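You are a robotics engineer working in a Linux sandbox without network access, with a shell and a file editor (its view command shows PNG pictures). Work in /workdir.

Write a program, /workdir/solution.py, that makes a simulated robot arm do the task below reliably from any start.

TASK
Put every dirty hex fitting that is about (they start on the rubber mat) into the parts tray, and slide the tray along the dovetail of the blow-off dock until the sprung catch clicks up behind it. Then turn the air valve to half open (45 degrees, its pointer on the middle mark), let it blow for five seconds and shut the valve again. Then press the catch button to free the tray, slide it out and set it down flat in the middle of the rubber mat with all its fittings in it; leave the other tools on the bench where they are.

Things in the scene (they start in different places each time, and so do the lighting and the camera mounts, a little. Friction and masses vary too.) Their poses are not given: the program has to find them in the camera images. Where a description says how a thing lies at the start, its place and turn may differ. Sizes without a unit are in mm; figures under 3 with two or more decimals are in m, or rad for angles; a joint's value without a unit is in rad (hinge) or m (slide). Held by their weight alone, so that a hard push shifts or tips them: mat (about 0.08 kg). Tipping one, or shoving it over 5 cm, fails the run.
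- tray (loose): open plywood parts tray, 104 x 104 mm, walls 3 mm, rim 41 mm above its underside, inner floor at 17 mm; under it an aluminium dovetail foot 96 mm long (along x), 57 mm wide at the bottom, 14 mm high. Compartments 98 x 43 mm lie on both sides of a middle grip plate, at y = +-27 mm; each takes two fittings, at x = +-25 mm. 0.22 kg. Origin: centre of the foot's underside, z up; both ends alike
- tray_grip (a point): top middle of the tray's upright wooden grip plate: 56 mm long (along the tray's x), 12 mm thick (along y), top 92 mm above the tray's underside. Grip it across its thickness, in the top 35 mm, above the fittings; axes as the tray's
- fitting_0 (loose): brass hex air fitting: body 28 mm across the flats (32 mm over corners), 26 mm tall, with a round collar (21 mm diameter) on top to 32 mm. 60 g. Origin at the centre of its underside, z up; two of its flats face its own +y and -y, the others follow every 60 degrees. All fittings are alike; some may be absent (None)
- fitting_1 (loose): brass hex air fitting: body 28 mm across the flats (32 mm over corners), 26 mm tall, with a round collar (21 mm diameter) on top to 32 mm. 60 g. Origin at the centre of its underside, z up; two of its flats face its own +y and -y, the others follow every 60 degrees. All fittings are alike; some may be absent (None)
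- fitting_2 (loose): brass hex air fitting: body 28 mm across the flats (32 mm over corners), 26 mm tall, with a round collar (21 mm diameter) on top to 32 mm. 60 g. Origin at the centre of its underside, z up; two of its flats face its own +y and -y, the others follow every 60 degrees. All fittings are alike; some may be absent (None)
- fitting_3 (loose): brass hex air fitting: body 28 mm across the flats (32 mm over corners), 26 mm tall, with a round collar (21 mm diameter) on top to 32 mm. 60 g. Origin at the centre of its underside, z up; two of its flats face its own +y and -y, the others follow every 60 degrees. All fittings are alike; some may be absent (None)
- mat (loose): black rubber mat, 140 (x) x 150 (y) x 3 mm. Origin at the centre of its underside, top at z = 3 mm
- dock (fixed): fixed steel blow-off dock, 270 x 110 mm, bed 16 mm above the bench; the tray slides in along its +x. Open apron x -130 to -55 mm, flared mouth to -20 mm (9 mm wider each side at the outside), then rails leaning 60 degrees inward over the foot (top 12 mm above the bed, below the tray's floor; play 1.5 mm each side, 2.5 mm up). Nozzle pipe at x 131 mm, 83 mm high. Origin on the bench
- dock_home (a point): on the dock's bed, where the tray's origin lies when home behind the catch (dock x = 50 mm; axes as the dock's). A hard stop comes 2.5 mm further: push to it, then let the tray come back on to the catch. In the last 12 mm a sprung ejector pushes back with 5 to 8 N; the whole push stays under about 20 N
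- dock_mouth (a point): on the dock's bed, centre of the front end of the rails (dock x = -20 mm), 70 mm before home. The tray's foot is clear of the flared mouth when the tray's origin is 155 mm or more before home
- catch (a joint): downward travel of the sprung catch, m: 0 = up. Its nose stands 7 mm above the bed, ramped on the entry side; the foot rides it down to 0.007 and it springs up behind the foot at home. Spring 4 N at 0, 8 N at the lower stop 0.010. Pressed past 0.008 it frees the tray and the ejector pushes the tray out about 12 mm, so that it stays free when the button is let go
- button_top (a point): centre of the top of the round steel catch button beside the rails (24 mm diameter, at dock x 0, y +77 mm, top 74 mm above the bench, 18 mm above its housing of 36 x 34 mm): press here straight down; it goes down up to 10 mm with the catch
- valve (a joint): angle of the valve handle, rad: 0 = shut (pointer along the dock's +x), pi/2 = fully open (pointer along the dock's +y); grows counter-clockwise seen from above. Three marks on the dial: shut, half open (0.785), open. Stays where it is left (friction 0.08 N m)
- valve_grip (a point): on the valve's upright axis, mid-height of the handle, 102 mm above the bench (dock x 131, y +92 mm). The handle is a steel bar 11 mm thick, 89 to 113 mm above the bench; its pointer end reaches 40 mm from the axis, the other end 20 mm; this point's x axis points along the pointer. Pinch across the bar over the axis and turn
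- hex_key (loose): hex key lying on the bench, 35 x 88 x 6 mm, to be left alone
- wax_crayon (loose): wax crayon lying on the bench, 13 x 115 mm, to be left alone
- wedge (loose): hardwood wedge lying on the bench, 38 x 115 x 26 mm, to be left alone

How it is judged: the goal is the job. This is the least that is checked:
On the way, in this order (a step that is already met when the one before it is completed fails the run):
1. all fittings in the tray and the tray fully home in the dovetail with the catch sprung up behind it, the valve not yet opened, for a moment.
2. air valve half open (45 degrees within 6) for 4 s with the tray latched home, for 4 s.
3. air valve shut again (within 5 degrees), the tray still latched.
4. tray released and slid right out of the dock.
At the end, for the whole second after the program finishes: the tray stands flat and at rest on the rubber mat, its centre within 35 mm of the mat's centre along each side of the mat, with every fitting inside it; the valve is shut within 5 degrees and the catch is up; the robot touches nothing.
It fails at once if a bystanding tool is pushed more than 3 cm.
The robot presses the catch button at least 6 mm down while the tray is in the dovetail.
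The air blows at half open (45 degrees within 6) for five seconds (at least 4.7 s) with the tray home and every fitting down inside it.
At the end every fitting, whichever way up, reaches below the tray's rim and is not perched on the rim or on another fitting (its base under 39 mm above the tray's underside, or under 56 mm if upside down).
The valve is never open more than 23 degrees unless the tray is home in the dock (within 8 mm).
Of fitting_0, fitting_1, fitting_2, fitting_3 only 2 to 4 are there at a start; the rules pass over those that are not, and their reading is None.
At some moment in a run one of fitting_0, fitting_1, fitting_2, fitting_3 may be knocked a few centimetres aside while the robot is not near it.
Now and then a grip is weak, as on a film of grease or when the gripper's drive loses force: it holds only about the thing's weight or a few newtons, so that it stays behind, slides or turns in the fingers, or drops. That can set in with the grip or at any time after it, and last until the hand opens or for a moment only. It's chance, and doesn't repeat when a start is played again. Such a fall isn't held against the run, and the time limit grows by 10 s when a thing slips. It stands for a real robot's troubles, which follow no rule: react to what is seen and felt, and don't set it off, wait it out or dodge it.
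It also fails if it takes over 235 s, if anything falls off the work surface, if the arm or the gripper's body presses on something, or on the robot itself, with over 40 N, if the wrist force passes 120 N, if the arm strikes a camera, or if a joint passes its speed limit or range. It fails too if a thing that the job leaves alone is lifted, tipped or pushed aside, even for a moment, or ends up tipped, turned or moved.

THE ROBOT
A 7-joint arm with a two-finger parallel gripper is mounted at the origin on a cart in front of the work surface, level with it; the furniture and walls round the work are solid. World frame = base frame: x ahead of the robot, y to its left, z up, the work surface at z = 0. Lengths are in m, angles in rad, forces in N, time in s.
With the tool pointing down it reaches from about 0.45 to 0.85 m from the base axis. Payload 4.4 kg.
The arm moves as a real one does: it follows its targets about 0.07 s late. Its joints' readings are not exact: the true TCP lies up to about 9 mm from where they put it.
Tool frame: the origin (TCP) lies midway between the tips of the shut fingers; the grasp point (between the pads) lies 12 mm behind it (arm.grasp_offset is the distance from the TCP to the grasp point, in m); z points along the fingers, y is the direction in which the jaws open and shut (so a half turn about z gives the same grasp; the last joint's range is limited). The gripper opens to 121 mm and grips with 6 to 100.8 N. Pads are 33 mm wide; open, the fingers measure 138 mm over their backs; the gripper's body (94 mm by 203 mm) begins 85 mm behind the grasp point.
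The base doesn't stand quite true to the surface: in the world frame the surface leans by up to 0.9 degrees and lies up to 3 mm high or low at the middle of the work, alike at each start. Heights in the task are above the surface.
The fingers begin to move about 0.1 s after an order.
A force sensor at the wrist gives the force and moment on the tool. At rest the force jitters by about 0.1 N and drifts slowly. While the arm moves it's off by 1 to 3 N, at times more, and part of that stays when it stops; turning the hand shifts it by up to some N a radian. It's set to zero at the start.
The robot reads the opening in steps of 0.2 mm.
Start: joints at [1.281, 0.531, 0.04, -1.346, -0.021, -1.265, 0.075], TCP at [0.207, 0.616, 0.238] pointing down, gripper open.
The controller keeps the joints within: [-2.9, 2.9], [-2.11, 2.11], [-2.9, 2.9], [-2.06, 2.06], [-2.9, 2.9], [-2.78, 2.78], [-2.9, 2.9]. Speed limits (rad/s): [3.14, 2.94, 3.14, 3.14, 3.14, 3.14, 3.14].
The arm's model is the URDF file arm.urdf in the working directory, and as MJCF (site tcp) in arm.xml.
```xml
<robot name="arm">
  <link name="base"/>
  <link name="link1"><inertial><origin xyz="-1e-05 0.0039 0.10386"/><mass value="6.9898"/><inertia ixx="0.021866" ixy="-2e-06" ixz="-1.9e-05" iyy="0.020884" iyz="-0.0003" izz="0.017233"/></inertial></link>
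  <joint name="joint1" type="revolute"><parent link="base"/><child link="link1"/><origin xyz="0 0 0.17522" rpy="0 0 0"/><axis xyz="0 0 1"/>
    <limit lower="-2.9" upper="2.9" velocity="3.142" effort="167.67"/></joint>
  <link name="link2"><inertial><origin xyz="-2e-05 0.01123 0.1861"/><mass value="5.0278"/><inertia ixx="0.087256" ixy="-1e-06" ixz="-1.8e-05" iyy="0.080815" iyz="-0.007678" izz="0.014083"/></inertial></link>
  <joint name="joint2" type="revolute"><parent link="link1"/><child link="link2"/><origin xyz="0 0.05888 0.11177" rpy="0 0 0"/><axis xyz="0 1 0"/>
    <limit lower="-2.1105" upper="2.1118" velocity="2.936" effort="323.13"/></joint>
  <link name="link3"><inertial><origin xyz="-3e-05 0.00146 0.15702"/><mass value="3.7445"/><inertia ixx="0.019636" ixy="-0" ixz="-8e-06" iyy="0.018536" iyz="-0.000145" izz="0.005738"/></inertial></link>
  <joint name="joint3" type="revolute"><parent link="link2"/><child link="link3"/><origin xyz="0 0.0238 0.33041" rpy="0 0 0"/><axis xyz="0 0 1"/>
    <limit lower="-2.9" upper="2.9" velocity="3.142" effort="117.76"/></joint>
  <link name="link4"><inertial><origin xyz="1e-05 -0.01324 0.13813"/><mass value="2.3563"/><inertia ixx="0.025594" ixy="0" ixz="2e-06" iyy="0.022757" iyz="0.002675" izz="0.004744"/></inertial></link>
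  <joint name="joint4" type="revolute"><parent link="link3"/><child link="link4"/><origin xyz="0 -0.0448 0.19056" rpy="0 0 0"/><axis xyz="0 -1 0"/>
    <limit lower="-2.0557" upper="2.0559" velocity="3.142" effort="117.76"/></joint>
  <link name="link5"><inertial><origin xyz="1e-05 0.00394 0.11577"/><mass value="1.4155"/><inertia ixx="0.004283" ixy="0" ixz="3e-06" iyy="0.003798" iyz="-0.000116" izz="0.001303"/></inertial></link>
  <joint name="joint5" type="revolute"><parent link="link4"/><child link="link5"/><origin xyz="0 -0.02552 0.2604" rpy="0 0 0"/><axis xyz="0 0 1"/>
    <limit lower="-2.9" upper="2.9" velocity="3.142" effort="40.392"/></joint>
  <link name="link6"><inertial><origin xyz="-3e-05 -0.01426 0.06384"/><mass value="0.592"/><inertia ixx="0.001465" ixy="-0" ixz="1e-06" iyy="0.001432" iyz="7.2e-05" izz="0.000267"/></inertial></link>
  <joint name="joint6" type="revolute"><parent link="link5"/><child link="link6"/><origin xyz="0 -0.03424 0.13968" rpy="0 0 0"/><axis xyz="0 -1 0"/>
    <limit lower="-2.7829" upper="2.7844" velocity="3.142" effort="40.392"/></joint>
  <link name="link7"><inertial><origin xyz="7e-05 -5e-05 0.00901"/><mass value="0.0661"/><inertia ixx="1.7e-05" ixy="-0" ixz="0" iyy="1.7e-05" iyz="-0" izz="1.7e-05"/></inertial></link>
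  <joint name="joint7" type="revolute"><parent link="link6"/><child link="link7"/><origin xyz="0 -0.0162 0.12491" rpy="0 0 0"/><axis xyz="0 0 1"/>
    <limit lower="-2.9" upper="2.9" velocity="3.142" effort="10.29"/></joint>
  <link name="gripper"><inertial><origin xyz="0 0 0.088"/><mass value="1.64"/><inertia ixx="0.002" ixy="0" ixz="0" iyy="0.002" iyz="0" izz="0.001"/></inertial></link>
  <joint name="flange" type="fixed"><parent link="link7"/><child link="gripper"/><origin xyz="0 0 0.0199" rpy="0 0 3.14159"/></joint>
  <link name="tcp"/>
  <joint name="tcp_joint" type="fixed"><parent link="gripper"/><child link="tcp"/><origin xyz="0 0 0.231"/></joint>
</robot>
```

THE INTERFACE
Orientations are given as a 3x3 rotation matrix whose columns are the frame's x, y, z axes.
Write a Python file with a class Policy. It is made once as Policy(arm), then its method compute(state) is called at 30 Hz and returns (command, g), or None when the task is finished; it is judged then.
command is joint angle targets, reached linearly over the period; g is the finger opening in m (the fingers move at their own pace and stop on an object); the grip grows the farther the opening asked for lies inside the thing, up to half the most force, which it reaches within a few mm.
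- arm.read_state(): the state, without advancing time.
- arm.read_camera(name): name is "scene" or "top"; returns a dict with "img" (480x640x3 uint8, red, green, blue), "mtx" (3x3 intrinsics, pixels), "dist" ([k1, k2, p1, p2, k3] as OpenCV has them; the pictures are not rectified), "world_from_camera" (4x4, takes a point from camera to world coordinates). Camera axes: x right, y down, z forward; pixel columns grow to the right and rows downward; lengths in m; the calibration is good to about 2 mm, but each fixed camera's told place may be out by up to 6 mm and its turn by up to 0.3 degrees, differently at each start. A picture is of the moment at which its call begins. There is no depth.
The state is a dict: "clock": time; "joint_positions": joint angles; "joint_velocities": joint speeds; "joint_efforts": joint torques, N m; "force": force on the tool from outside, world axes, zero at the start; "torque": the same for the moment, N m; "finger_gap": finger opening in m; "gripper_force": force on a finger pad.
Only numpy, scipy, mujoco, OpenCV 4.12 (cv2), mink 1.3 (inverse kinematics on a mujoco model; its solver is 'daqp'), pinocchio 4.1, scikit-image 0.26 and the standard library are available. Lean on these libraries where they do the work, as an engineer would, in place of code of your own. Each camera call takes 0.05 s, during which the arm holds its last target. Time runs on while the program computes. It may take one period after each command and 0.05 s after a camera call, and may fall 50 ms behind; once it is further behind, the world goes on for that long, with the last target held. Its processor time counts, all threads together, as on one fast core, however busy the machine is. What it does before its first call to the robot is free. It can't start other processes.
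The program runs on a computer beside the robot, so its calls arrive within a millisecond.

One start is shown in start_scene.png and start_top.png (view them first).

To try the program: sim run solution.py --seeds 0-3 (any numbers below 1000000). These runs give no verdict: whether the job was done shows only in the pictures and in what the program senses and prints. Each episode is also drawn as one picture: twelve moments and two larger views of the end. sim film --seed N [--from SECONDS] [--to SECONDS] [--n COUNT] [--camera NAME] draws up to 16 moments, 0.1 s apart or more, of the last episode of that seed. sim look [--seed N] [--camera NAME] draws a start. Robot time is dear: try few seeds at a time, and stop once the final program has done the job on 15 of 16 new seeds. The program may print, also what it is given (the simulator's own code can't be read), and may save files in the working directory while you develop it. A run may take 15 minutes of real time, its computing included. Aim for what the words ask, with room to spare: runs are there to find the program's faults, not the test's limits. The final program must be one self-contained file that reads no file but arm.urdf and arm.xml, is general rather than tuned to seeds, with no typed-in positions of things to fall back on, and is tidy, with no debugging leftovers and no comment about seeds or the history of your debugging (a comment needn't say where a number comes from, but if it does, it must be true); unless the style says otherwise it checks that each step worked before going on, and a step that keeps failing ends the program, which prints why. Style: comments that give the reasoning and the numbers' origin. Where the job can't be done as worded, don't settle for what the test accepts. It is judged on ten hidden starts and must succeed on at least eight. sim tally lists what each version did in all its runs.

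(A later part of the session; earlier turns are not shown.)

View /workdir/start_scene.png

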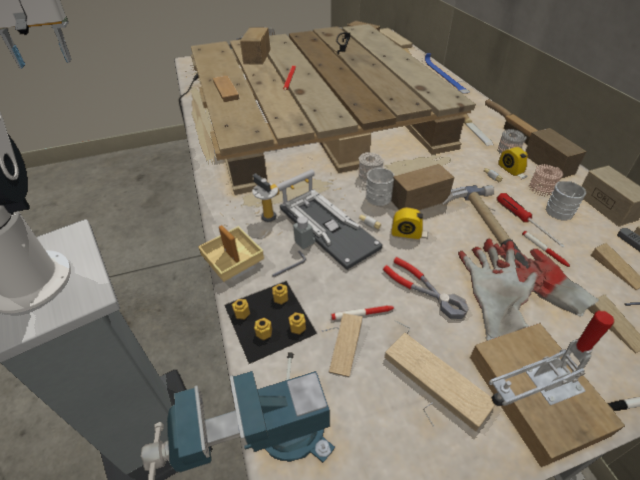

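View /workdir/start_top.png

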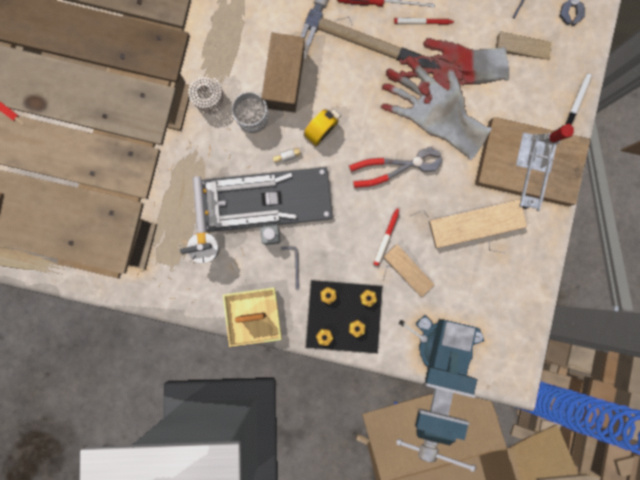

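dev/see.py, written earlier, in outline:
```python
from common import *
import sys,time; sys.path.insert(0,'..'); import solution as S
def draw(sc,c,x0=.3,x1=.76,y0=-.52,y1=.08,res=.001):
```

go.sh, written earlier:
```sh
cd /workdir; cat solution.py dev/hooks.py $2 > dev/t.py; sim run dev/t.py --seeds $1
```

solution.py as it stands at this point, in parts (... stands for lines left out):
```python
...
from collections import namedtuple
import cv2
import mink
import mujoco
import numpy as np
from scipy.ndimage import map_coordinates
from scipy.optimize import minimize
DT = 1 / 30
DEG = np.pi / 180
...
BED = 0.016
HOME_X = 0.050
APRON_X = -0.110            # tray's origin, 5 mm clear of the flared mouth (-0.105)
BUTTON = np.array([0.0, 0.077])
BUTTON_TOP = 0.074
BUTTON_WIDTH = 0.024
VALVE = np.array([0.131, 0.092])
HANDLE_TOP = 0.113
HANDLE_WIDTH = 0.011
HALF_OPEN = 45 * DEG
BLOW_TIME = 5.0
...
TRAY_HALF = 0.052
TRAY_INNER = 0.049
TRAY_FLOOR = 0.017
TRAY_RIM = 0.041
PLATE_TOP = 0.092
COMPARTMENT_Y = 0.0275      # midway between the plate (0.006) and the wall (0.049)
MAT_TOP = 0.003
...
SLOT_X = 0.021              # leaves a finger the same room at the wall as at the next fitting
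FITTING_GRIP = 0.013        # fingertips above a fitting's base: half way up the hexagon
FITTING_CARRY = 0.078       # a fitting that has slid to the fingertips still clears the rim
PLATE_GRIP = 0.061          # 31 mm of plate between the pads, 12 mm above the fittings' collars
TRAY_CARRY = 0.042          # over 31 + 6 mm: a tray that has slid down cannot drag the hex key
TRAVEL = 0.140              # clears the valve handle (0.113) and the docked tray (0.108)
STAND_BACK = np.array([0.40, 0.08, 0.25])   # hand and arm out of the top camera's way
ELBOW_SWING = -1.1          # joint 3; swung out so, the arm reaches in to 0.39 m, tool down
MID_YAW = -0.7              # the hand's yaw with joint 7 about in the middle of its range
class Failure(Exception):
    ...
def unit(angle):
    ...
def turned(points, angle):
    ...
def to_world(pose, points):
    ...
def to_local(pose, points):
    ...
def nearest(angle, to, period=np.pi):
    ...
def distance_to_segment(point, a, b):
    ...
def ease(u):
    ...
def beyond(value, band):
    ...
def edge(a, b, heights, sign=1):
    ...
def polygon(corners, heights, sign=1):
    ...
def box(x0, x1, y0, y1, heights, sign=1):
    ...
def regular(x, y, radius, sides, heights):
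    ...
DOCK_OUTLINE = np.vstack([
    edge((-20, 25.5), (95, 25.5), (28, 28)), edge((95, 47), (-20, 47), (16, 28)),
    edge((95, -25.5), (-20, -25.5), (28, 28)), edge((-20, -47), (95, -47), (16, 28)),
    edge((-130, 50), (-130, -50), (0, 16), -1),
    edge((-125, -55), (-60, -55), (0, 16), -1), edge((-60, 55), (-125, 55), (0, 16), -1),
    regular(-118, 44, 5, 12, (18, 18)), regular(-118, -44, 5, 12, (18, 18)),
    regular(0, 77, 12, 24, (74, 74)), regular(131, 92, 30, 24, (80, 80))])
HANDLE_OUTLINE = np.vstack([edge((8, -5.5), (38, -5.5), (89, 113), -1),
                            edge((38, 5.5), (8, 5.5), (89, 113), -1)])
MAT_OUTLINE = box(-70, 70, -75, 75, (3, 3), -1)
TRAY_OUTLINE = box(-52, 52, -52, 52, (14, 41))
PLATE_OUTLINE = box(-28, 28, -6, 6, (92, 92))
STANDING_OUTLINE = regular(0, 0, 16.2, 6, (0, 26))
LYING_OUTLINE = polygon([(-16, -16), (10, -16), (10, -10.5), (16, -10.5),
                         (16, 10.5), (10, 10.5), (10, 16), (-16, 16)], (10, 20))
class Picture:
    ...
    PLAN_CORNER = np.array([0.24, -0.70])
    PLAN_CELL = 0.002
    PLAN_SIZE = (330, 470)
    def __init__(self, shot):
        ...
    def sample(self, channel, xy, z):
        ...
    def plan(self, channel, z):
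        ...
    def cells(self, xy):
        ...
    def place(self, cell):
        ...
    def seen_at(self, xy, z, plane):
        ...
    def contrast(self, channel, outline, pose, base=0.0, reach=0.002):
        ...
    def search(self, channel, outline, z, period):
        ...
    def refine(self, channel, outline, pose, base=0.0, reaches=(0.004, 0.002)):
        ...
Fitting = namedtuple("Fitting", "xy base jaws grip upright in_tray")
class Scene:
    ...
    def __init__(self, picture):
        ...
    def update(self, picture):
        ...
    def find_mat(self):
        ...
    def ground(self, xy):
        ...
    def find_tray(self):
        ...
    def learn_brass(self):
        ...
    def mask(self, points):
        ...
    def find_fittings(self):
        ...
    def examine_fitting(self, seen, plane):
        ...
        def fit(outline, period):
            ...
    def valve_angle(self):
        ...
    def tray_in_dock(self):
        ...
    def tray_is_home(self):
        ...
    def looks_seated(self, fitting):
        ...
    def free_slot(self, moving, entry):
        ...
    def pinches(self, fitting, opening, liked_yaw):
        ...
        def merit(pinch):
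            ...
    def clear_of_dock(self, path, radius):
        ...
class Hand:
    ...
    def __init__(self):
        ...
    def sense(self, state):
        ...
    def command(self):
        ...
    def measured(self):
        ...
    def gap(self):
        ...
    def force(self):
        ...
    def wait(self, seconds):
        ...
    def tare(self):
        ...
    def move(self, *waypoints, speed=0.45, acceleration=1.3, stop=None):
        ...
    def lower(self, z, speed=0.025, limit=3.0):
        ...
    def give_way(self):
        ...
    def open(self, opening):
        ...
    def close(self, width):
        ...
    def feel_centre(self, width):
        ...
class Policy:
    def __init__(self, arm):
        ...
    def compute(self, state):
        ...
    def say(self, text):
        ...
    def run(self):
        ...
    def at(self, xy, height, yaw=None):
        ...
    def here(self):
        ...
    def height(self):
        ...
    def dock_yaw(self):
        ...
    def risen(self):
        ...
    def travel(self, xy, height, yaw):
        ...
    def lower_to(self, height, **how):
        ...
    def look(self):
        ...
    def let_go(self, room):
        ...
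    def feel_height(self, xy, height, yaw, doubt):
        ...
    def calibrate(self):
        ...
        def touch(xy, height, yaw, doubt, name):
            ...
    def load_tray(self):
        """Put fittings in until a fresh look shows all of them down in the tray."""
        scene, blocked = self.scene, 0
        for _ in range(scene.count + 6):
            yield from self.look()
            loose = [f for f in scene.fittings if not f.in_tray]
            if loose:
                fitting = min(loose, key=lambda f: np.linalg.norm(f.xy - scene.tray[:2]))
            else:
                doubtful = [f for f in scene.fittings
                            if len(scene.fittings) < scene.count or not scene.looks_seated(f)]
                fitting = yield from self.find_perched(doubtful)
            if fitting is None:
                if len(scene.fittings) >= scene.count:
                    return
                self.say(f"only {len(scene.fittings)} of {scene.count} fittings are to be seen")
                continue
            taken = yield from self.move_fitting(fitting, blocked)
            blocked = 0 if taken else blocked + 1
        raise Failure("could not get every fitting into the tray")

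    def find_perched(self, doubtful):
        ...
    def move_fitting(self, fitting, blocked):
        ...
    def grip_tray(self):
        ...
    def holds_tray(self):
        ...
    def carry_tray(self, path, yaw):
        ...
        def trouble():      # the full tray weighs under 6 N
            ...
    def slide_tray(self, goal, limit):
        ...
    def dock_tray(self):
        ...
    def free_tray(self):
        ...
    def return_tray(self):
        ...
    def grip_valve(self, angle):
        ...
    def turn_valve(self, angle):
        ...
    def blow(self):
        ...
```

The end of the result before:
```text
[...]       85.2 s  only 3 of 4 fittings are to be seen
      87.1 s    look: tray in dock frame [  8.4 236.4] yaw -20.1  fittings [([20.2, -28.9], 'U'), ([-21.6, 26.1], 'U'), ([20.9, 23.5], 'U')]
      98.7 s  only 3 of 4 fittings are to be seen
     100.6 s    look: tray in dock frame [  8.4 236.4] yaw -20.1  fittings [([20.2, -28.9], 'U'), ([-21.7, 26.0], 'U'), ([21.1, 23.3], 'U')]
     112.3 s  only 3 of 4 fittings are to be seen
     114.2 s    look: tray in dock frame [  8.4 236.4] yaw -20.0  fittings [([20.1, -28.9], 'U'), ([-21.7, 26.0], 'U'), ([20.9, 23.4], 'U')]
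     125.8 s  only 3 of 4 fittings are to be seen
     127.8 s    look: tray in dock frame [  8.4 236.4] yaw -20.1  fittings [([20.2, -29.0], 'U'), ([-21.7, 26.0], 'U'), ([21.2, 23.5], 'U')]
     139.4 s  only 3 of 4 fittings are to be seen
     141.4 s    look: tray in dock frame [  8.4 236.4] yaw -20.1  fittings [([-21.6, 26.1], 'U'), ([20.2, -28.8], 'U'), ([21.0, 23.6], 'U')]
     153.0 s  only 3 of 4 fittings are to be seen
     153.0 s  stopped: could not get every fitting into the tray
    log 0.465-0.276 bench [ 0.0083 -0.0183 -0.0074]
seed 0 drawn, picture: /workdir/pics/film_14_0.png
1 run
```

```bash
cd /workdir/dev; cat > shots.py <<'E'
from see import *
log,shots,*_=pickle.load(open('../data/log%s.pkl'%sys.argv[1],'rb'))
idx=[int(a) for a in sys.argv[2:]]
sc=S.Scene(S.Picture(shots[0][1])); ims=[]
for i in idx:
    t,c,c2=shots[i]; sc.update(S.Picture(c)); y=sc.picture.yellow
    yy=np.dstack([y*255]*3).clip(0,255).astype('u1'); yy[y>sc.brass_level,2]=0
    ims.append(np.hstack([draw(sc,c),ortho(c,.026,.3,.76,-.52,.08,.001,yy),cv2.resize(c2['img'][150:380,170:400],(460,460))[:460]][i][:460] if 0 else [draw(sc,c)[:460],ortho(c,.026,.3,.76,-.52,.08,.001,yy)[:460],cv2.resize(c2['img'][150:380,170:400],(460,460))]))
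save('o',np.vstack(ims))
E
python3 shots.py 0.465-0.276 2 3 4
```

View /workdir/pics/o.png

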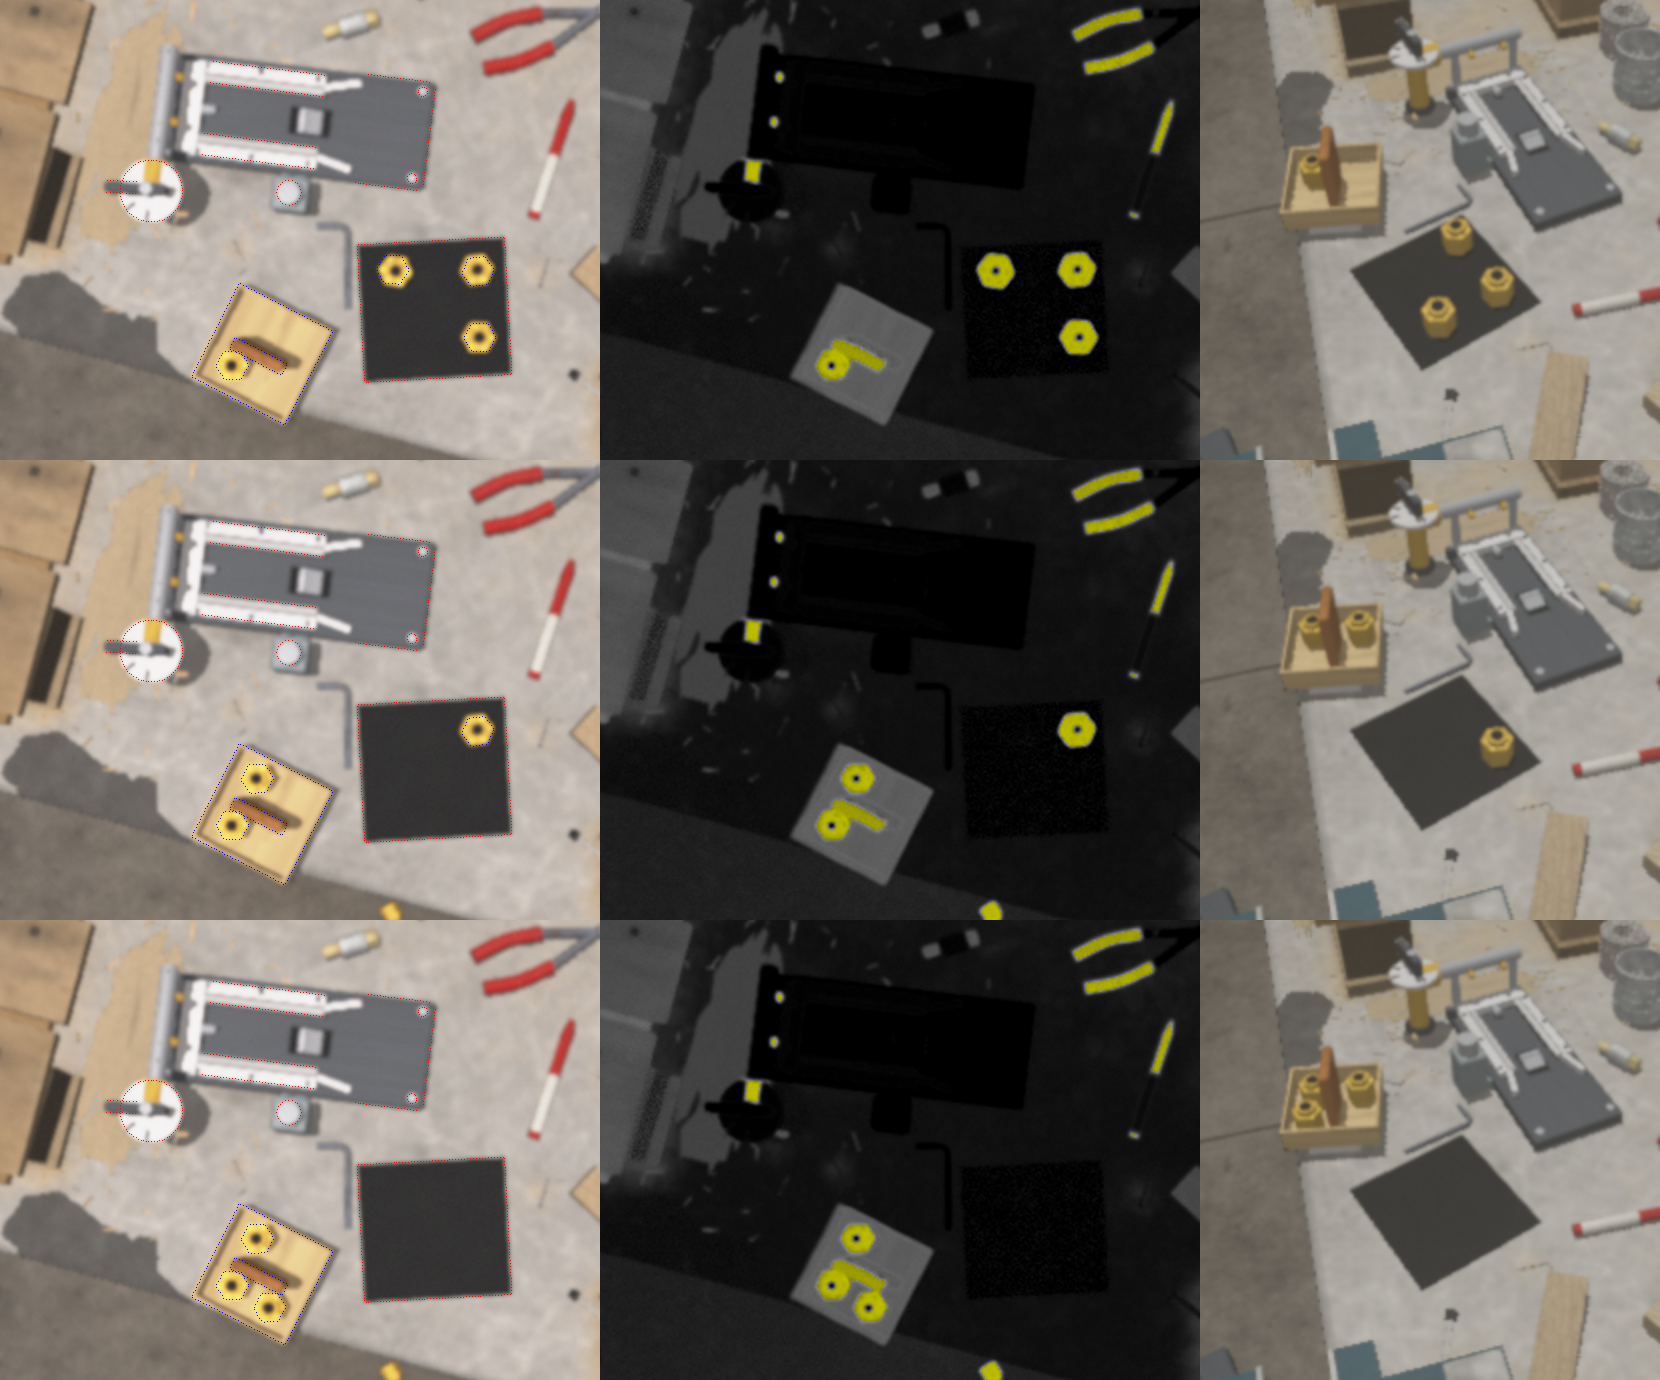

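```bash
cd /workdir; sim film --seed 0 --from 36 --to 47 --n 16 --camera scene; cat > dev/lg.py <<'E'
import pickle,sys,numpy as np
np.set_printoptions(precision=1,suppress=True,linewidth=200)
log,shots,dock,shift,bench=pickle.load(open('/workdir/data/log%s.pkl'%sys.argv[1],'rb'))
a,b,k=float(sys.argv[2]),float(sys.argv[3]),int(sys.argv[4])
c,s=np.cos(dock[2]),np.sin(dock[2]); R=np.array([[c,-s],[s,c]])
def loc(p): return np.r_[(p[:2]-shift-dock[:2])@R*1e3,(p[2]-bench@[p[0],p[1],1])*1e3,p[3]*57.3]
for l in log[::k]:
    if a<=l[1]<=b: print('%.2f'%l[1],l[0][-28:],loc(l[2]),(loc(l[3])-loc(l[2]))[:3],'F',np.r_[l[4][:2]@R,l[4][2]],'gap %.1f %.1f'%(l[6]*1e3,l[8]))
E
python3 dev/lg.py 0.465-0.276 36 46 5
```

```text
picture: /workdir/pics/part_0_0.png
36.12 ray/move_fitting/travel/move [267.  275.7 255.4 -40.1] [-0.4 -0.  -0.2] F [-0.4 -0.   0.4] gap 30.5 0.0
36.29 ray/move_fitting/travel/move [259.7 273.  253.2 -40. ] [5.1 2.  2. ] F [0.4 0.4 0.4] gap 39.9 0.0
36.46 ray/move_fitting/travel/move [235.3 264.1 245.7 -39.5] [16.4  5.8  5.6] F [0.7 0.5 0.6] gap 43.8 0.0
36.62 ray/move_fitting/travel/move [191.5 248.  232.3 -38.6] [27.5  9.7  9. ] F [1.  0.8 0.2] gap 44.0 0.0
36.79 ray/move_fitting/travel/move [132.  226.1 214.1 -37.4] [35.2 13.5 10.9] F [ 1.   0.7 -0. ] gap 44.0 0.0
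36.96 ray/move_fitting/travel/move [ 64.8 201.5 193.5 -36.1] [37.5 13.9 11.8] F [ 0.3 -0.2  0.6] gap 44.0 0.0
37.12 ray/move_fitting/travel/move [ -0.3 177.5 173.5 -34.7] [34.  13.3 10.6] F [-1.3  0.2  0.6] gap 44.0 0.0
37.29 ray/move_fitting/travel/move [-54.1 157.8 157.  -33.7] [25.6 11.2  7.8] F [-1.2 -0.6 -0.2] gap 44.0 0.0
37.46 ray/move_fitting/travel/move [-90.2 144.5 146.  -32.9] [14.5  7.9  4.2] F [-1.8 -0.3 -0.4] gap 44.0 0.0
37.62 ray/move_fitting/travel/move [-106.8  138.4  140.8  -32.6] [3.9 4.3 1. ] F [-1.8  0.1 -0.4] gap 44.0 0.0
37.79 ray/move_fitting/travel/move [-109.6  137.4  124.1  -32.6] [-0.3  0.7 13. ] F [-0.5  0.5  2.1] gap 44.0 0.0
37.96 ray/move_fitting/travel/move [-109.6  137.4   82.   -32.6] [ 0.5 -1.6 27. ] F [-0.4 -0.7  2.1] gap 44.0 0.0
38.12 ray/move_fitting/travel/move [-109.6  137.4   49.4  -32.6] [ 1.7 -0.5 14.5] F [-0.6  0.3 -0.3] gap 44.0 0.0
38.29 ing/lower_to/lower/tare/wait [-109.6  137.4   45.   -32.6] [ 1.3  0.8 -1.5] F [ 0.3  0.2 -1.4] gap 44.0 0.0
38.46 ing/lower_to/lower/tare/wait [-109.6  137.4   45.   -32.6] [ 0.7 -0.3  0.5] F [-0.1 -0.2  0.6] gap 44.0 0.0
38.62 /move_fitting/lower_to/lower [-109.6  137.4   44.7  -32.6] [ 0.3 -0.3  1.3] F [-0.2  0.1 -0.4] gap 44.0 0.0
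38.79 /move_fitting/lower_to/lower [-109.6  137.4   41.9  -32.6] [ 0.  -0.7  3. ] F [-0.2 -0.1  0.1] gap 44.0 0.0
38.96 /move_fitting/lower_to/lower [-109.6  137.4   37.   -32.6] [-0.1 -0.6  3.2] F [ 0.3 -0.3  0.1] gap 44.0 0.0
39.12 /move_fitting/lower_to/lower [-109.6  137.4   32.   -32.6] [-0.1 -0.   2.6] F [ 0.2  0.4 -0.2] gap 44.0 0.0
39.29 /move_fitting/lower_to/lower [-109.6  137.4   27.   -32.6] [-0.1  0.   2.6] F [-0.1  0.1 -0.1] gap 44.0 0.0
39.46 /move_fitting/lower_to/lower [-109.6  137.4   22.   -32.6] [-0.1 -0.   2.7] F [0.2 0.2 0.2] gap 44.0 0.0
39.62 /move_fitting/lower_to/lower [-109.6  137.4   17.   -32.6] [-0.1  0.   2.7] F [ 0.3 -0.3  0. ] gap 44.0 0.0
39.79 load_tray/move_fitting/close [-109.6  137.4   16.   -32.6] [-0.1  0.2 -0.8] F [-0.1  0.6 -0.7] gap 44.0 0.0
39.96 load_tray/move_fitting/close [-109.6  137.4   16.   -32.6] [-0.   0.1 -0.6] F [ 0.2  0.2 -0.2] gap 39.9 0.0
40.12 load_tray/move_fitting/close [-109.6  137.4   16.   -32.6] [-0.1  0.1 -0.2] F [-0.3  0.3 -0.2] gap 33.4 0.2
40.29 load_tray/move_fitting/close [-109.6  137.4   16.   -32.6] [-0.1  0.1 -0.1] F [ 0.2  0.3 -0.8] gap 27.6 50.4
40.46 load_tray/move_fitting/close [-109.6  137.4   16.   -32.6] [-0.1  0.1 -0.1] F [ 0.1 -0.  -0.6] gap 27.6 50.4
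40.62 load_tray/move_fitting/close [-109.6  137.4   16.   -32.6] [-0.1  0.1 -0. ] F [ 0.2  0.1 -0.9] gap 27.6 50.4
40.79 /load_tray/move_fitting/move [-109.6  137.4   18.2  -32.6] [-0.2  0.2 -2.2] F [ 0.2 -0.  -0.8] gap 27.6 50.4
40.96 /load_tray/move_fitting/move [-109.6  137.4   40.8  -32.6] [ -0.3   1.5 -16.6] F [-0.5 -0.1 -2.9] gap 27.6 50.4
41.12 /load_tray/move_fitting/move [-109.6  137.4   69.8  -32.6] [ -0.6   0.5 -14.8] F [ 0.4  0.8 -0.2] gap 27.6 50.4
41.29 /load_tray/move_fitting/move [-106.3  145.4   78.   -32.1] [-3.3 -8.   0.3] F [-1.3 -1.8  1.1] gap 27.6 50.4
41.46 /load_tray/move_fitting/move [-93.8 174.9  78.  -30.5] [ -8.1 -18.6  -0.6] F [-1.  -1.9 -2.2] gap 27.6 50.4
41.62 /load_tray/move_fitting/move [-78.4 211.7  78.  -28.5] [ -8.  -18.9  -1.1] F [-0.2  0.1 -1.1] gap 27.6 50.4
41.79 /load_tray/move_fitting/move [-67.4 232.2  78.  -27.3] [-4.3 -7.4 -0.2] F [ 0.5  2.2 -0.6] gap 27.6 50.4
41.96 /load_tray/move_fitting/move [-45.1 226.8  78.  -27.2] [-14.6   5.9   0.2] F [-1.9  1.5 -0.7] gap 27.6 50.4
42.12 /load_tray/move_fitting/move [ -9.2 213.6  78.  -27.2] [-21.    7.5   0.1] F [-1.1  0.1 -0.7] gap 27.6 50.4
42.29 /load_tray/move_fitting/move [ 15.4 204.6  78.  -27.2] [-10.3   4.1  -0.1] F [ 1.2 -0.9 -0.6] gap 27.6 50.4
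42.46 /load_tray/move_fitting/move [ 18.9 203.3  77.9 -27.2] [ 1.1 -0.1 -0. ] F [ 1.  -0.4 -1.1] gap 27.6 50.4
42.62 /load_tray/move_fitting/move [ 18.9 203.3  68.5 -27.2] [ 0.8 -0.9  7. ] F [-0.  -0.2  0.5] gap 27.6 50.4
42.79 ing/lower_to/lower/tare/wait [ 18.9 203.3  66.  -27.2] [-0.4  0.6 -0.7] F [-0.2  0.  -1.9] gap 27.6 50.4
42.96 _fitting/lower_to/lower/tare [ 18.9 203.3  66.  -27.2] [-0.6  0.6 -0.7] F [ 0.1  0.  -0.7] gap 27.6 50.4
43.12 /move_fitting/lower_to/lower [ 18.9 203.3  65.3 -27.2] [-0.4  0.2  0.5] F [0.1 0.2 0.1] gap 27.6 50.4
43.29 /move_fitting/lower_to/lower [ 18.9 203.3  62.1 -27.2] [-0.1 -0.5  2.7] F [-0.4  0.1  0.5] gap 27.6 50.4
43.46 /move_fitting/lower_to/lower [ 18.9 203.3  57.9 -27.2] [ 0.5 -0.3  2.5] F [ 0.   0.1 -0.1] gap 27.6 50.4
43.62 /move_fitting/lower_to/lower [ 18.9 203.3  53.7 -27.2] [ 0.4 -0.1  2.2] F [0.  0.1 0.1] gap 27.6 50.4
43.79 /move_fitting/lower_to/lower [ 18.9 203.3  49.6 -27.2] [ 0.1 -0.   2.2] F [-0.2  0.1  0.2] gap 27.6 50.4
43.96 /move_fitting/lower_to/lower [ 18.9 203.3  45.4 -27.2] [ 0.  -0.   2.2] F [-0.2 -0.   0.1] gap 27.6 50.4
44.12 /move_fitting/lower_to/lower [ 18.9 203.3  41.2 -27.2] [-0.  -0.   2.2] F [-0.1  0.   0.1] gap 27.6 50.4
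44.29 /move_fitting/lower_to/lower [ 18.9 203.3  37.1 -27.2] [-0.  -0.   2.2] F [0.1 0.  0.1] gap 27.6 50.4
44.46 /move_fitting/lower_to/lower [ 18.9 203.3  32.9 -27.2] [-0.  -0.   2.2] F [ 0.2  0.3 -0.3] gap 27.6 50.4
44.62 /move_fitting/lower_to/lower [ 18.9 203.3  28.7 -27.2] [-0.  -0.   2.2] F [-0.5 -0.   0.3] gap 27.6 50.4
44.79 ray/move_fitting/let_go/open [ 18.9 203.3  29.7 -27.2] [-0.5 -0.1  0.3] F [0.6 0.6 1.1] gap 27.6 50.4
44.96 ray/move_fitting/let_go/wait [ 18.9 203.3  29.7 -27.2] [-0.7 -0.2  0.1] F [-0.   0.1  0.5] gap 30.5 0.0
45.12 ray/move_fitting/let_go/move [ 18.9 203.3  39.6 -27.2] [-0.7  0.8 -9.2] F [-0.1 -0.1 -0.9] gap 30.5 0.0
45.29 ray/move_fitting/let_go/move [ 18.9 203.3  61.5 -27.2] [ -1.4   1.6 -12.2] F [0.5 0.8 0.4] gap 30.5 0.0
45.46 ray/load_tray/look/look/move [ 18.9 203.3  64.8 -27.2] [-0.1 -0.8  1.1] F [-0.   0.   1.7] gap 30.5 0.0
45.62 ray/load_tray/look/look/move [ 18.9 203.3  81.9 -27.2] [ -0.5   1.2 -14.4] F [-0.3 -0.1 -1.9] gap 30.5 0.0
45.79 ray/load_tray/look/look/move [ 18.9 203.3 120.4 -27.2] [ -0.9   1.9 -24. ] F [-0.4  0.3  0.1] gap 30.5 0.0
45.96 ray/load_tray/look/look/move [ 21.7 204.1 141.  -27.3] [-2.7 -1.1 -7.4] F [-0.5 -0.3  2. ] gap 30.5 0.0
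```

View /workdir/pics/part_0_0.png

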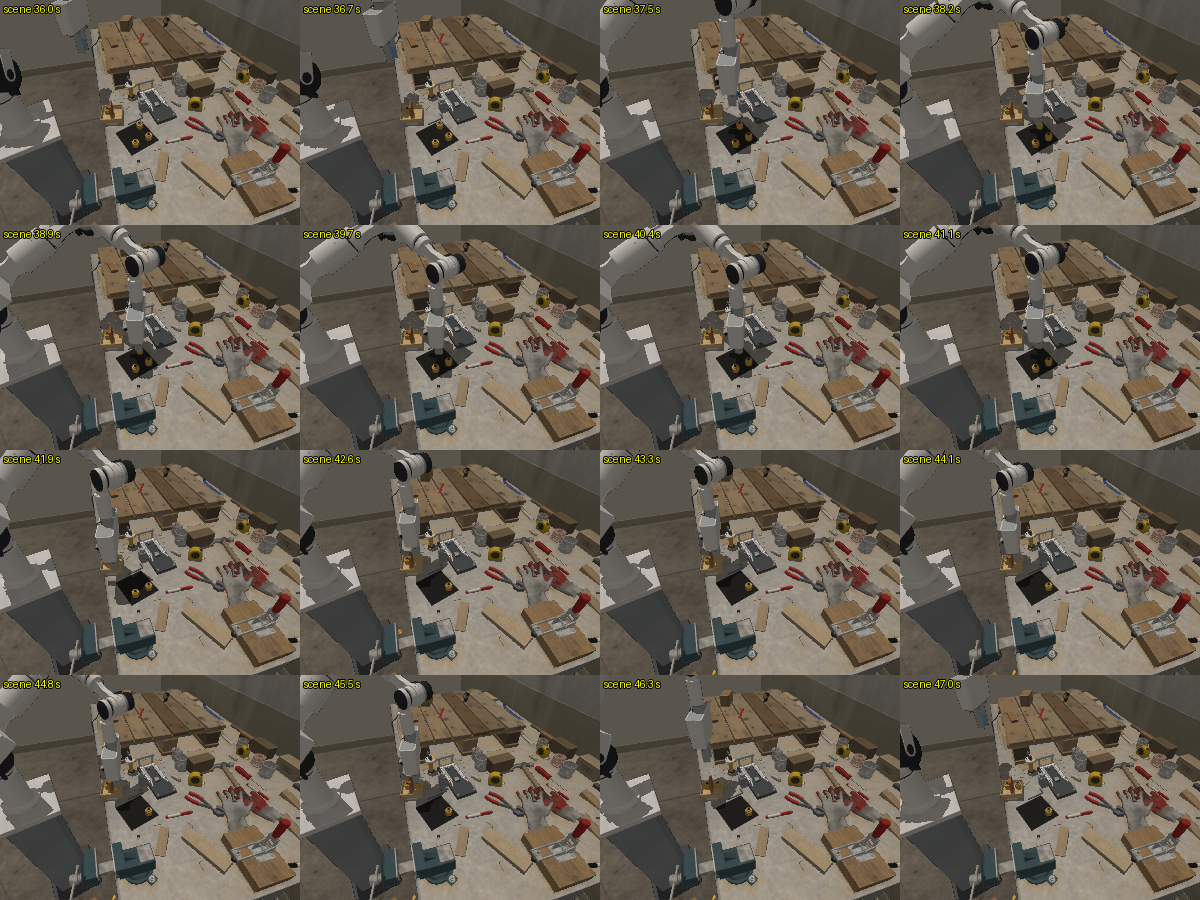

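```bash
cd /workdir; sim film --seed 0 --from 41.8 --to 42.7 --n 9 --camera top
```

```text
picture: /workdir/pics/part_1_0.png
```

View /workdir/pics/part_1_0.png

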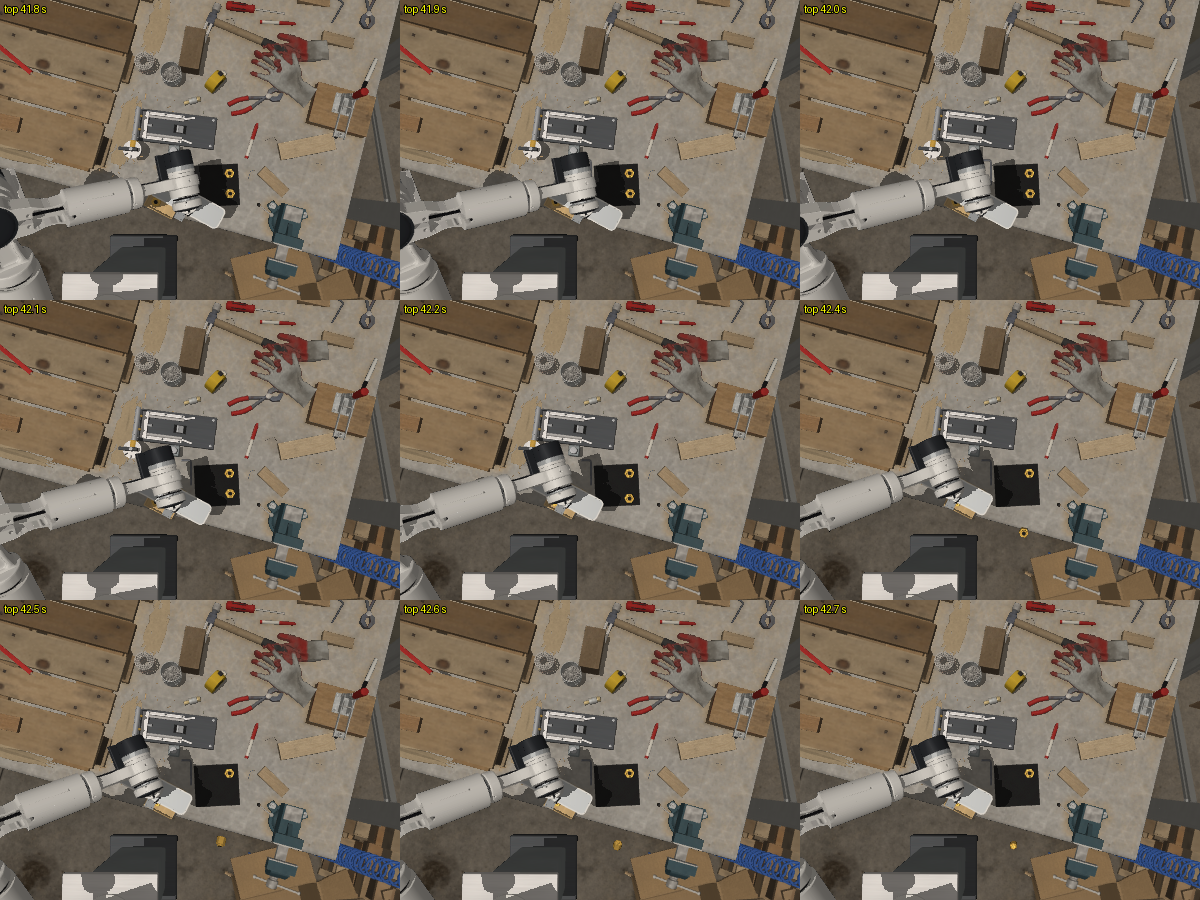

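```bash
cd /workdir; python3 - <<'E'
s=open('solution.py').read()
s=s.replace('''            if fitting is None:
                if len(scene.fittings) >= scene.count:
                    return
                self.say(f"only {len(scene.fittings)} of {scene.count} fittings are to be seen")
                continue
''','''            if fitting is None:
                if len(scene.fittings) < scene.count:
                    # Not on the bench and not stacked on another: the rest still get their turn.
                    self.say(f"warning: only {len(scene.fittings)} of {scene.count} fittings are "
                             "left; any other has gone off the bench or out of sight")
                    scene.count = len(scene.fittings)
                return
''')
open('solution.py','w').write(s)
E
bash dev/go.sh 1-2
```

```text
seed 1: ran (134.93 s, 1.73 s of it while the program computed)
  peaks (forces smoothed over 0.04 s; joint_speed as a share of its limit): {'wrist_N': 32.97, 'joint_speed': 0.91}
  printed:
       0.0 s  3 fittings on the mat
      22.3 s  camera offset [ 9.  -4.7] mm
      23.8 s    look: tray in dock frame [ 23.5 214.1] yaw -4.2  fittings [([-232.3, -45.8], 'U'), ([-137.2, -14.7], 'U'), ([-192.4, 28.4], 'U')]
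      32.3 s  fitting let go -0 mm above the tray's floor
      34.6 s    look: tray in dock frame [ 23.2 214.1] yaw -4.0  fittings [([-192.1, 29.0], 'U'), ([-231.7, -45.0], 'U'), ([21.6, 24.4], 'U')]
      43.8 s  fitting let go -0 mm above the tray's floor
      46.1 s    look: tray in dock frame [ 23.2 214.1] yaw -4.0  fittings [([-163.2, -3.1], 'U'), ([21.6, 24.3], 'U'), ([21.4, -26.5], 'U')]
      54.8 s  fitting let go -0 mm above the tray's floor
      57.2 s    look: tray in dock frame [ 22.9 214.3] yaw -4.0  fittings [([21.8, 24.2], 'U'), ([21.5, -26.5], 'U'), ([-20.7, 24.5], 'U')]
      76.6 s    look: tray in dock frame [49.7  0.6] yaw -0.2  fittings [([22.9, 22.9], 'U'), ([-19.1, 24.1], 'U'), ([22.2, -27.0], 'U')]
      76.6 s  the tray is latched home with every fitting in it
      82.4 s  valve half open
      91.3 s    look: tray in dock frame [49.7  0.6] yaw -0.2  fittings [([22.9, 23.0], 'U'), ([-19.3, 24.2], 'U'), ([22.5, -27.7], 'U')]
      91.3 s  valve shut, seen at 2.0 degrees
      97.7 s    look: tray in dock frame [11.4  0.1] yaw 0.2  fittings [([-1.6, 23.4], 'U'), ([31.7, -29.7], 'U'), ([26.7, 21.4], 'U')]
      97.7 s  button pressed 11 mm; the tray is free
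     104.1 s  the tray slipped out of the fingers
     107.0 s    look: tray in dock frame [11.4  0. ] yaw -0.0  fittings [([-1.6, 23.4], 'U'), ([31.9, -29.2], 'U'), ([26.4, 21.3], 'U')]
     119.1 s    look: tray in dock frame [-110.3    1.7] yaw -0.0  fittings [([-3.6, 24.3], 'U'), ([29.0, -29.0], 'U'), ([25.3, 21.3], 'U')]
     133.3 s    look: tray in dock frame [-161.5  214.4] yaw -8.1  fittings [([23.3, 26.2], 'U'), ([27.8, -23.7], 'U'), ([-6.0, 28.1], 'U')]
     133.3 s  the tray stands in the middle of the mat with every fitting in it
     133.3 s  done
    log 0.465-0.287 bench [ 0.0081 -0.0176 -0.0071]
seed 2: ran (126.36 s, 1.62 s of it while the program computed)
  peaks (forces smoothed over 0.04 s; joint_speed as a share of its limit): {'wrist_N': 32.14, 'joint_speed': 1.03}
  printed:
       0.0 s  2 fittings on the mat
      24.1 s  camera offset [-0.1  0. ] mm
      25.6 s    look: tray in dock frame [ 43.9 219.1] yaw 21.0  fittings [([-256.7, -2.2], 'U'), ([-187.3, 54.6], 'U')]
      36.5 s  fitting let go 1 mm above the tray's floor
      38.8 s    look: tray in dock frame [ 44.2 218.3] yaw 20.3  fittings [([-257.1, -5.9], 'U'), ([19.8, 22.9], 'U')]
      51.0 s  fitting let go -0 mm above the tray's floor
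      53.2 s    look: tray in dock frame [ 46.1 218.9] yaw 23.2  fittings [([19.8, 22.6], 'U'), ([35.2, -19.3], 'U')]
      73.1 s    look: tray in dock frame [49.6 -0.1] yaw 0.3  fittings [([21.2, 21.6], 'U'), ([23.6, -23.4], 'U')]
      73.1 s  the tray is latched home with every fitting in it
      78.9 s  valve half open
      87.9 s    look: tray in dock frame [49.6 -0.1] yaw 0.2  fittings [([21.1, 21.7], 'U'), ([23.4, -23.1], 'U')]
      87.9 s  valve shut, seen at 1.0 degrees
      94.4 s    look: tray in dock frame [ 9.2 -0.1] yaw 0.0  fittings [([37.6, 21.0], 'U'), ([30.5, -24.6], 'U')]
      94.4 s  button pressed 10 mm; the tray is free
     106.6 s    look: tray in dock frame [-1.117e+02  1.000e-01] yaw 0.2  fittings [([34.1, 20.3], 'U'), ([27.7, -24.9], 'U')]
     120.4 s    look: tray in dock frame [-180.2  166.7] yaw 10.9  fittings [([38.5, 24.8], 'U'), ([32.1, -21.1], 'U')]
     124.9 s  the tray stands in the middle of the mat with every fitting in it
     124.9 s  done
    log 0.451-0.294 bench [ 0.0086 -0.0178 -0.0074]
seed 1 drawn, picture: /workdir/pics/film_16_1.png
seed 2 drawn, picture: /workdir/pics/film_16_2.png
2 run
```

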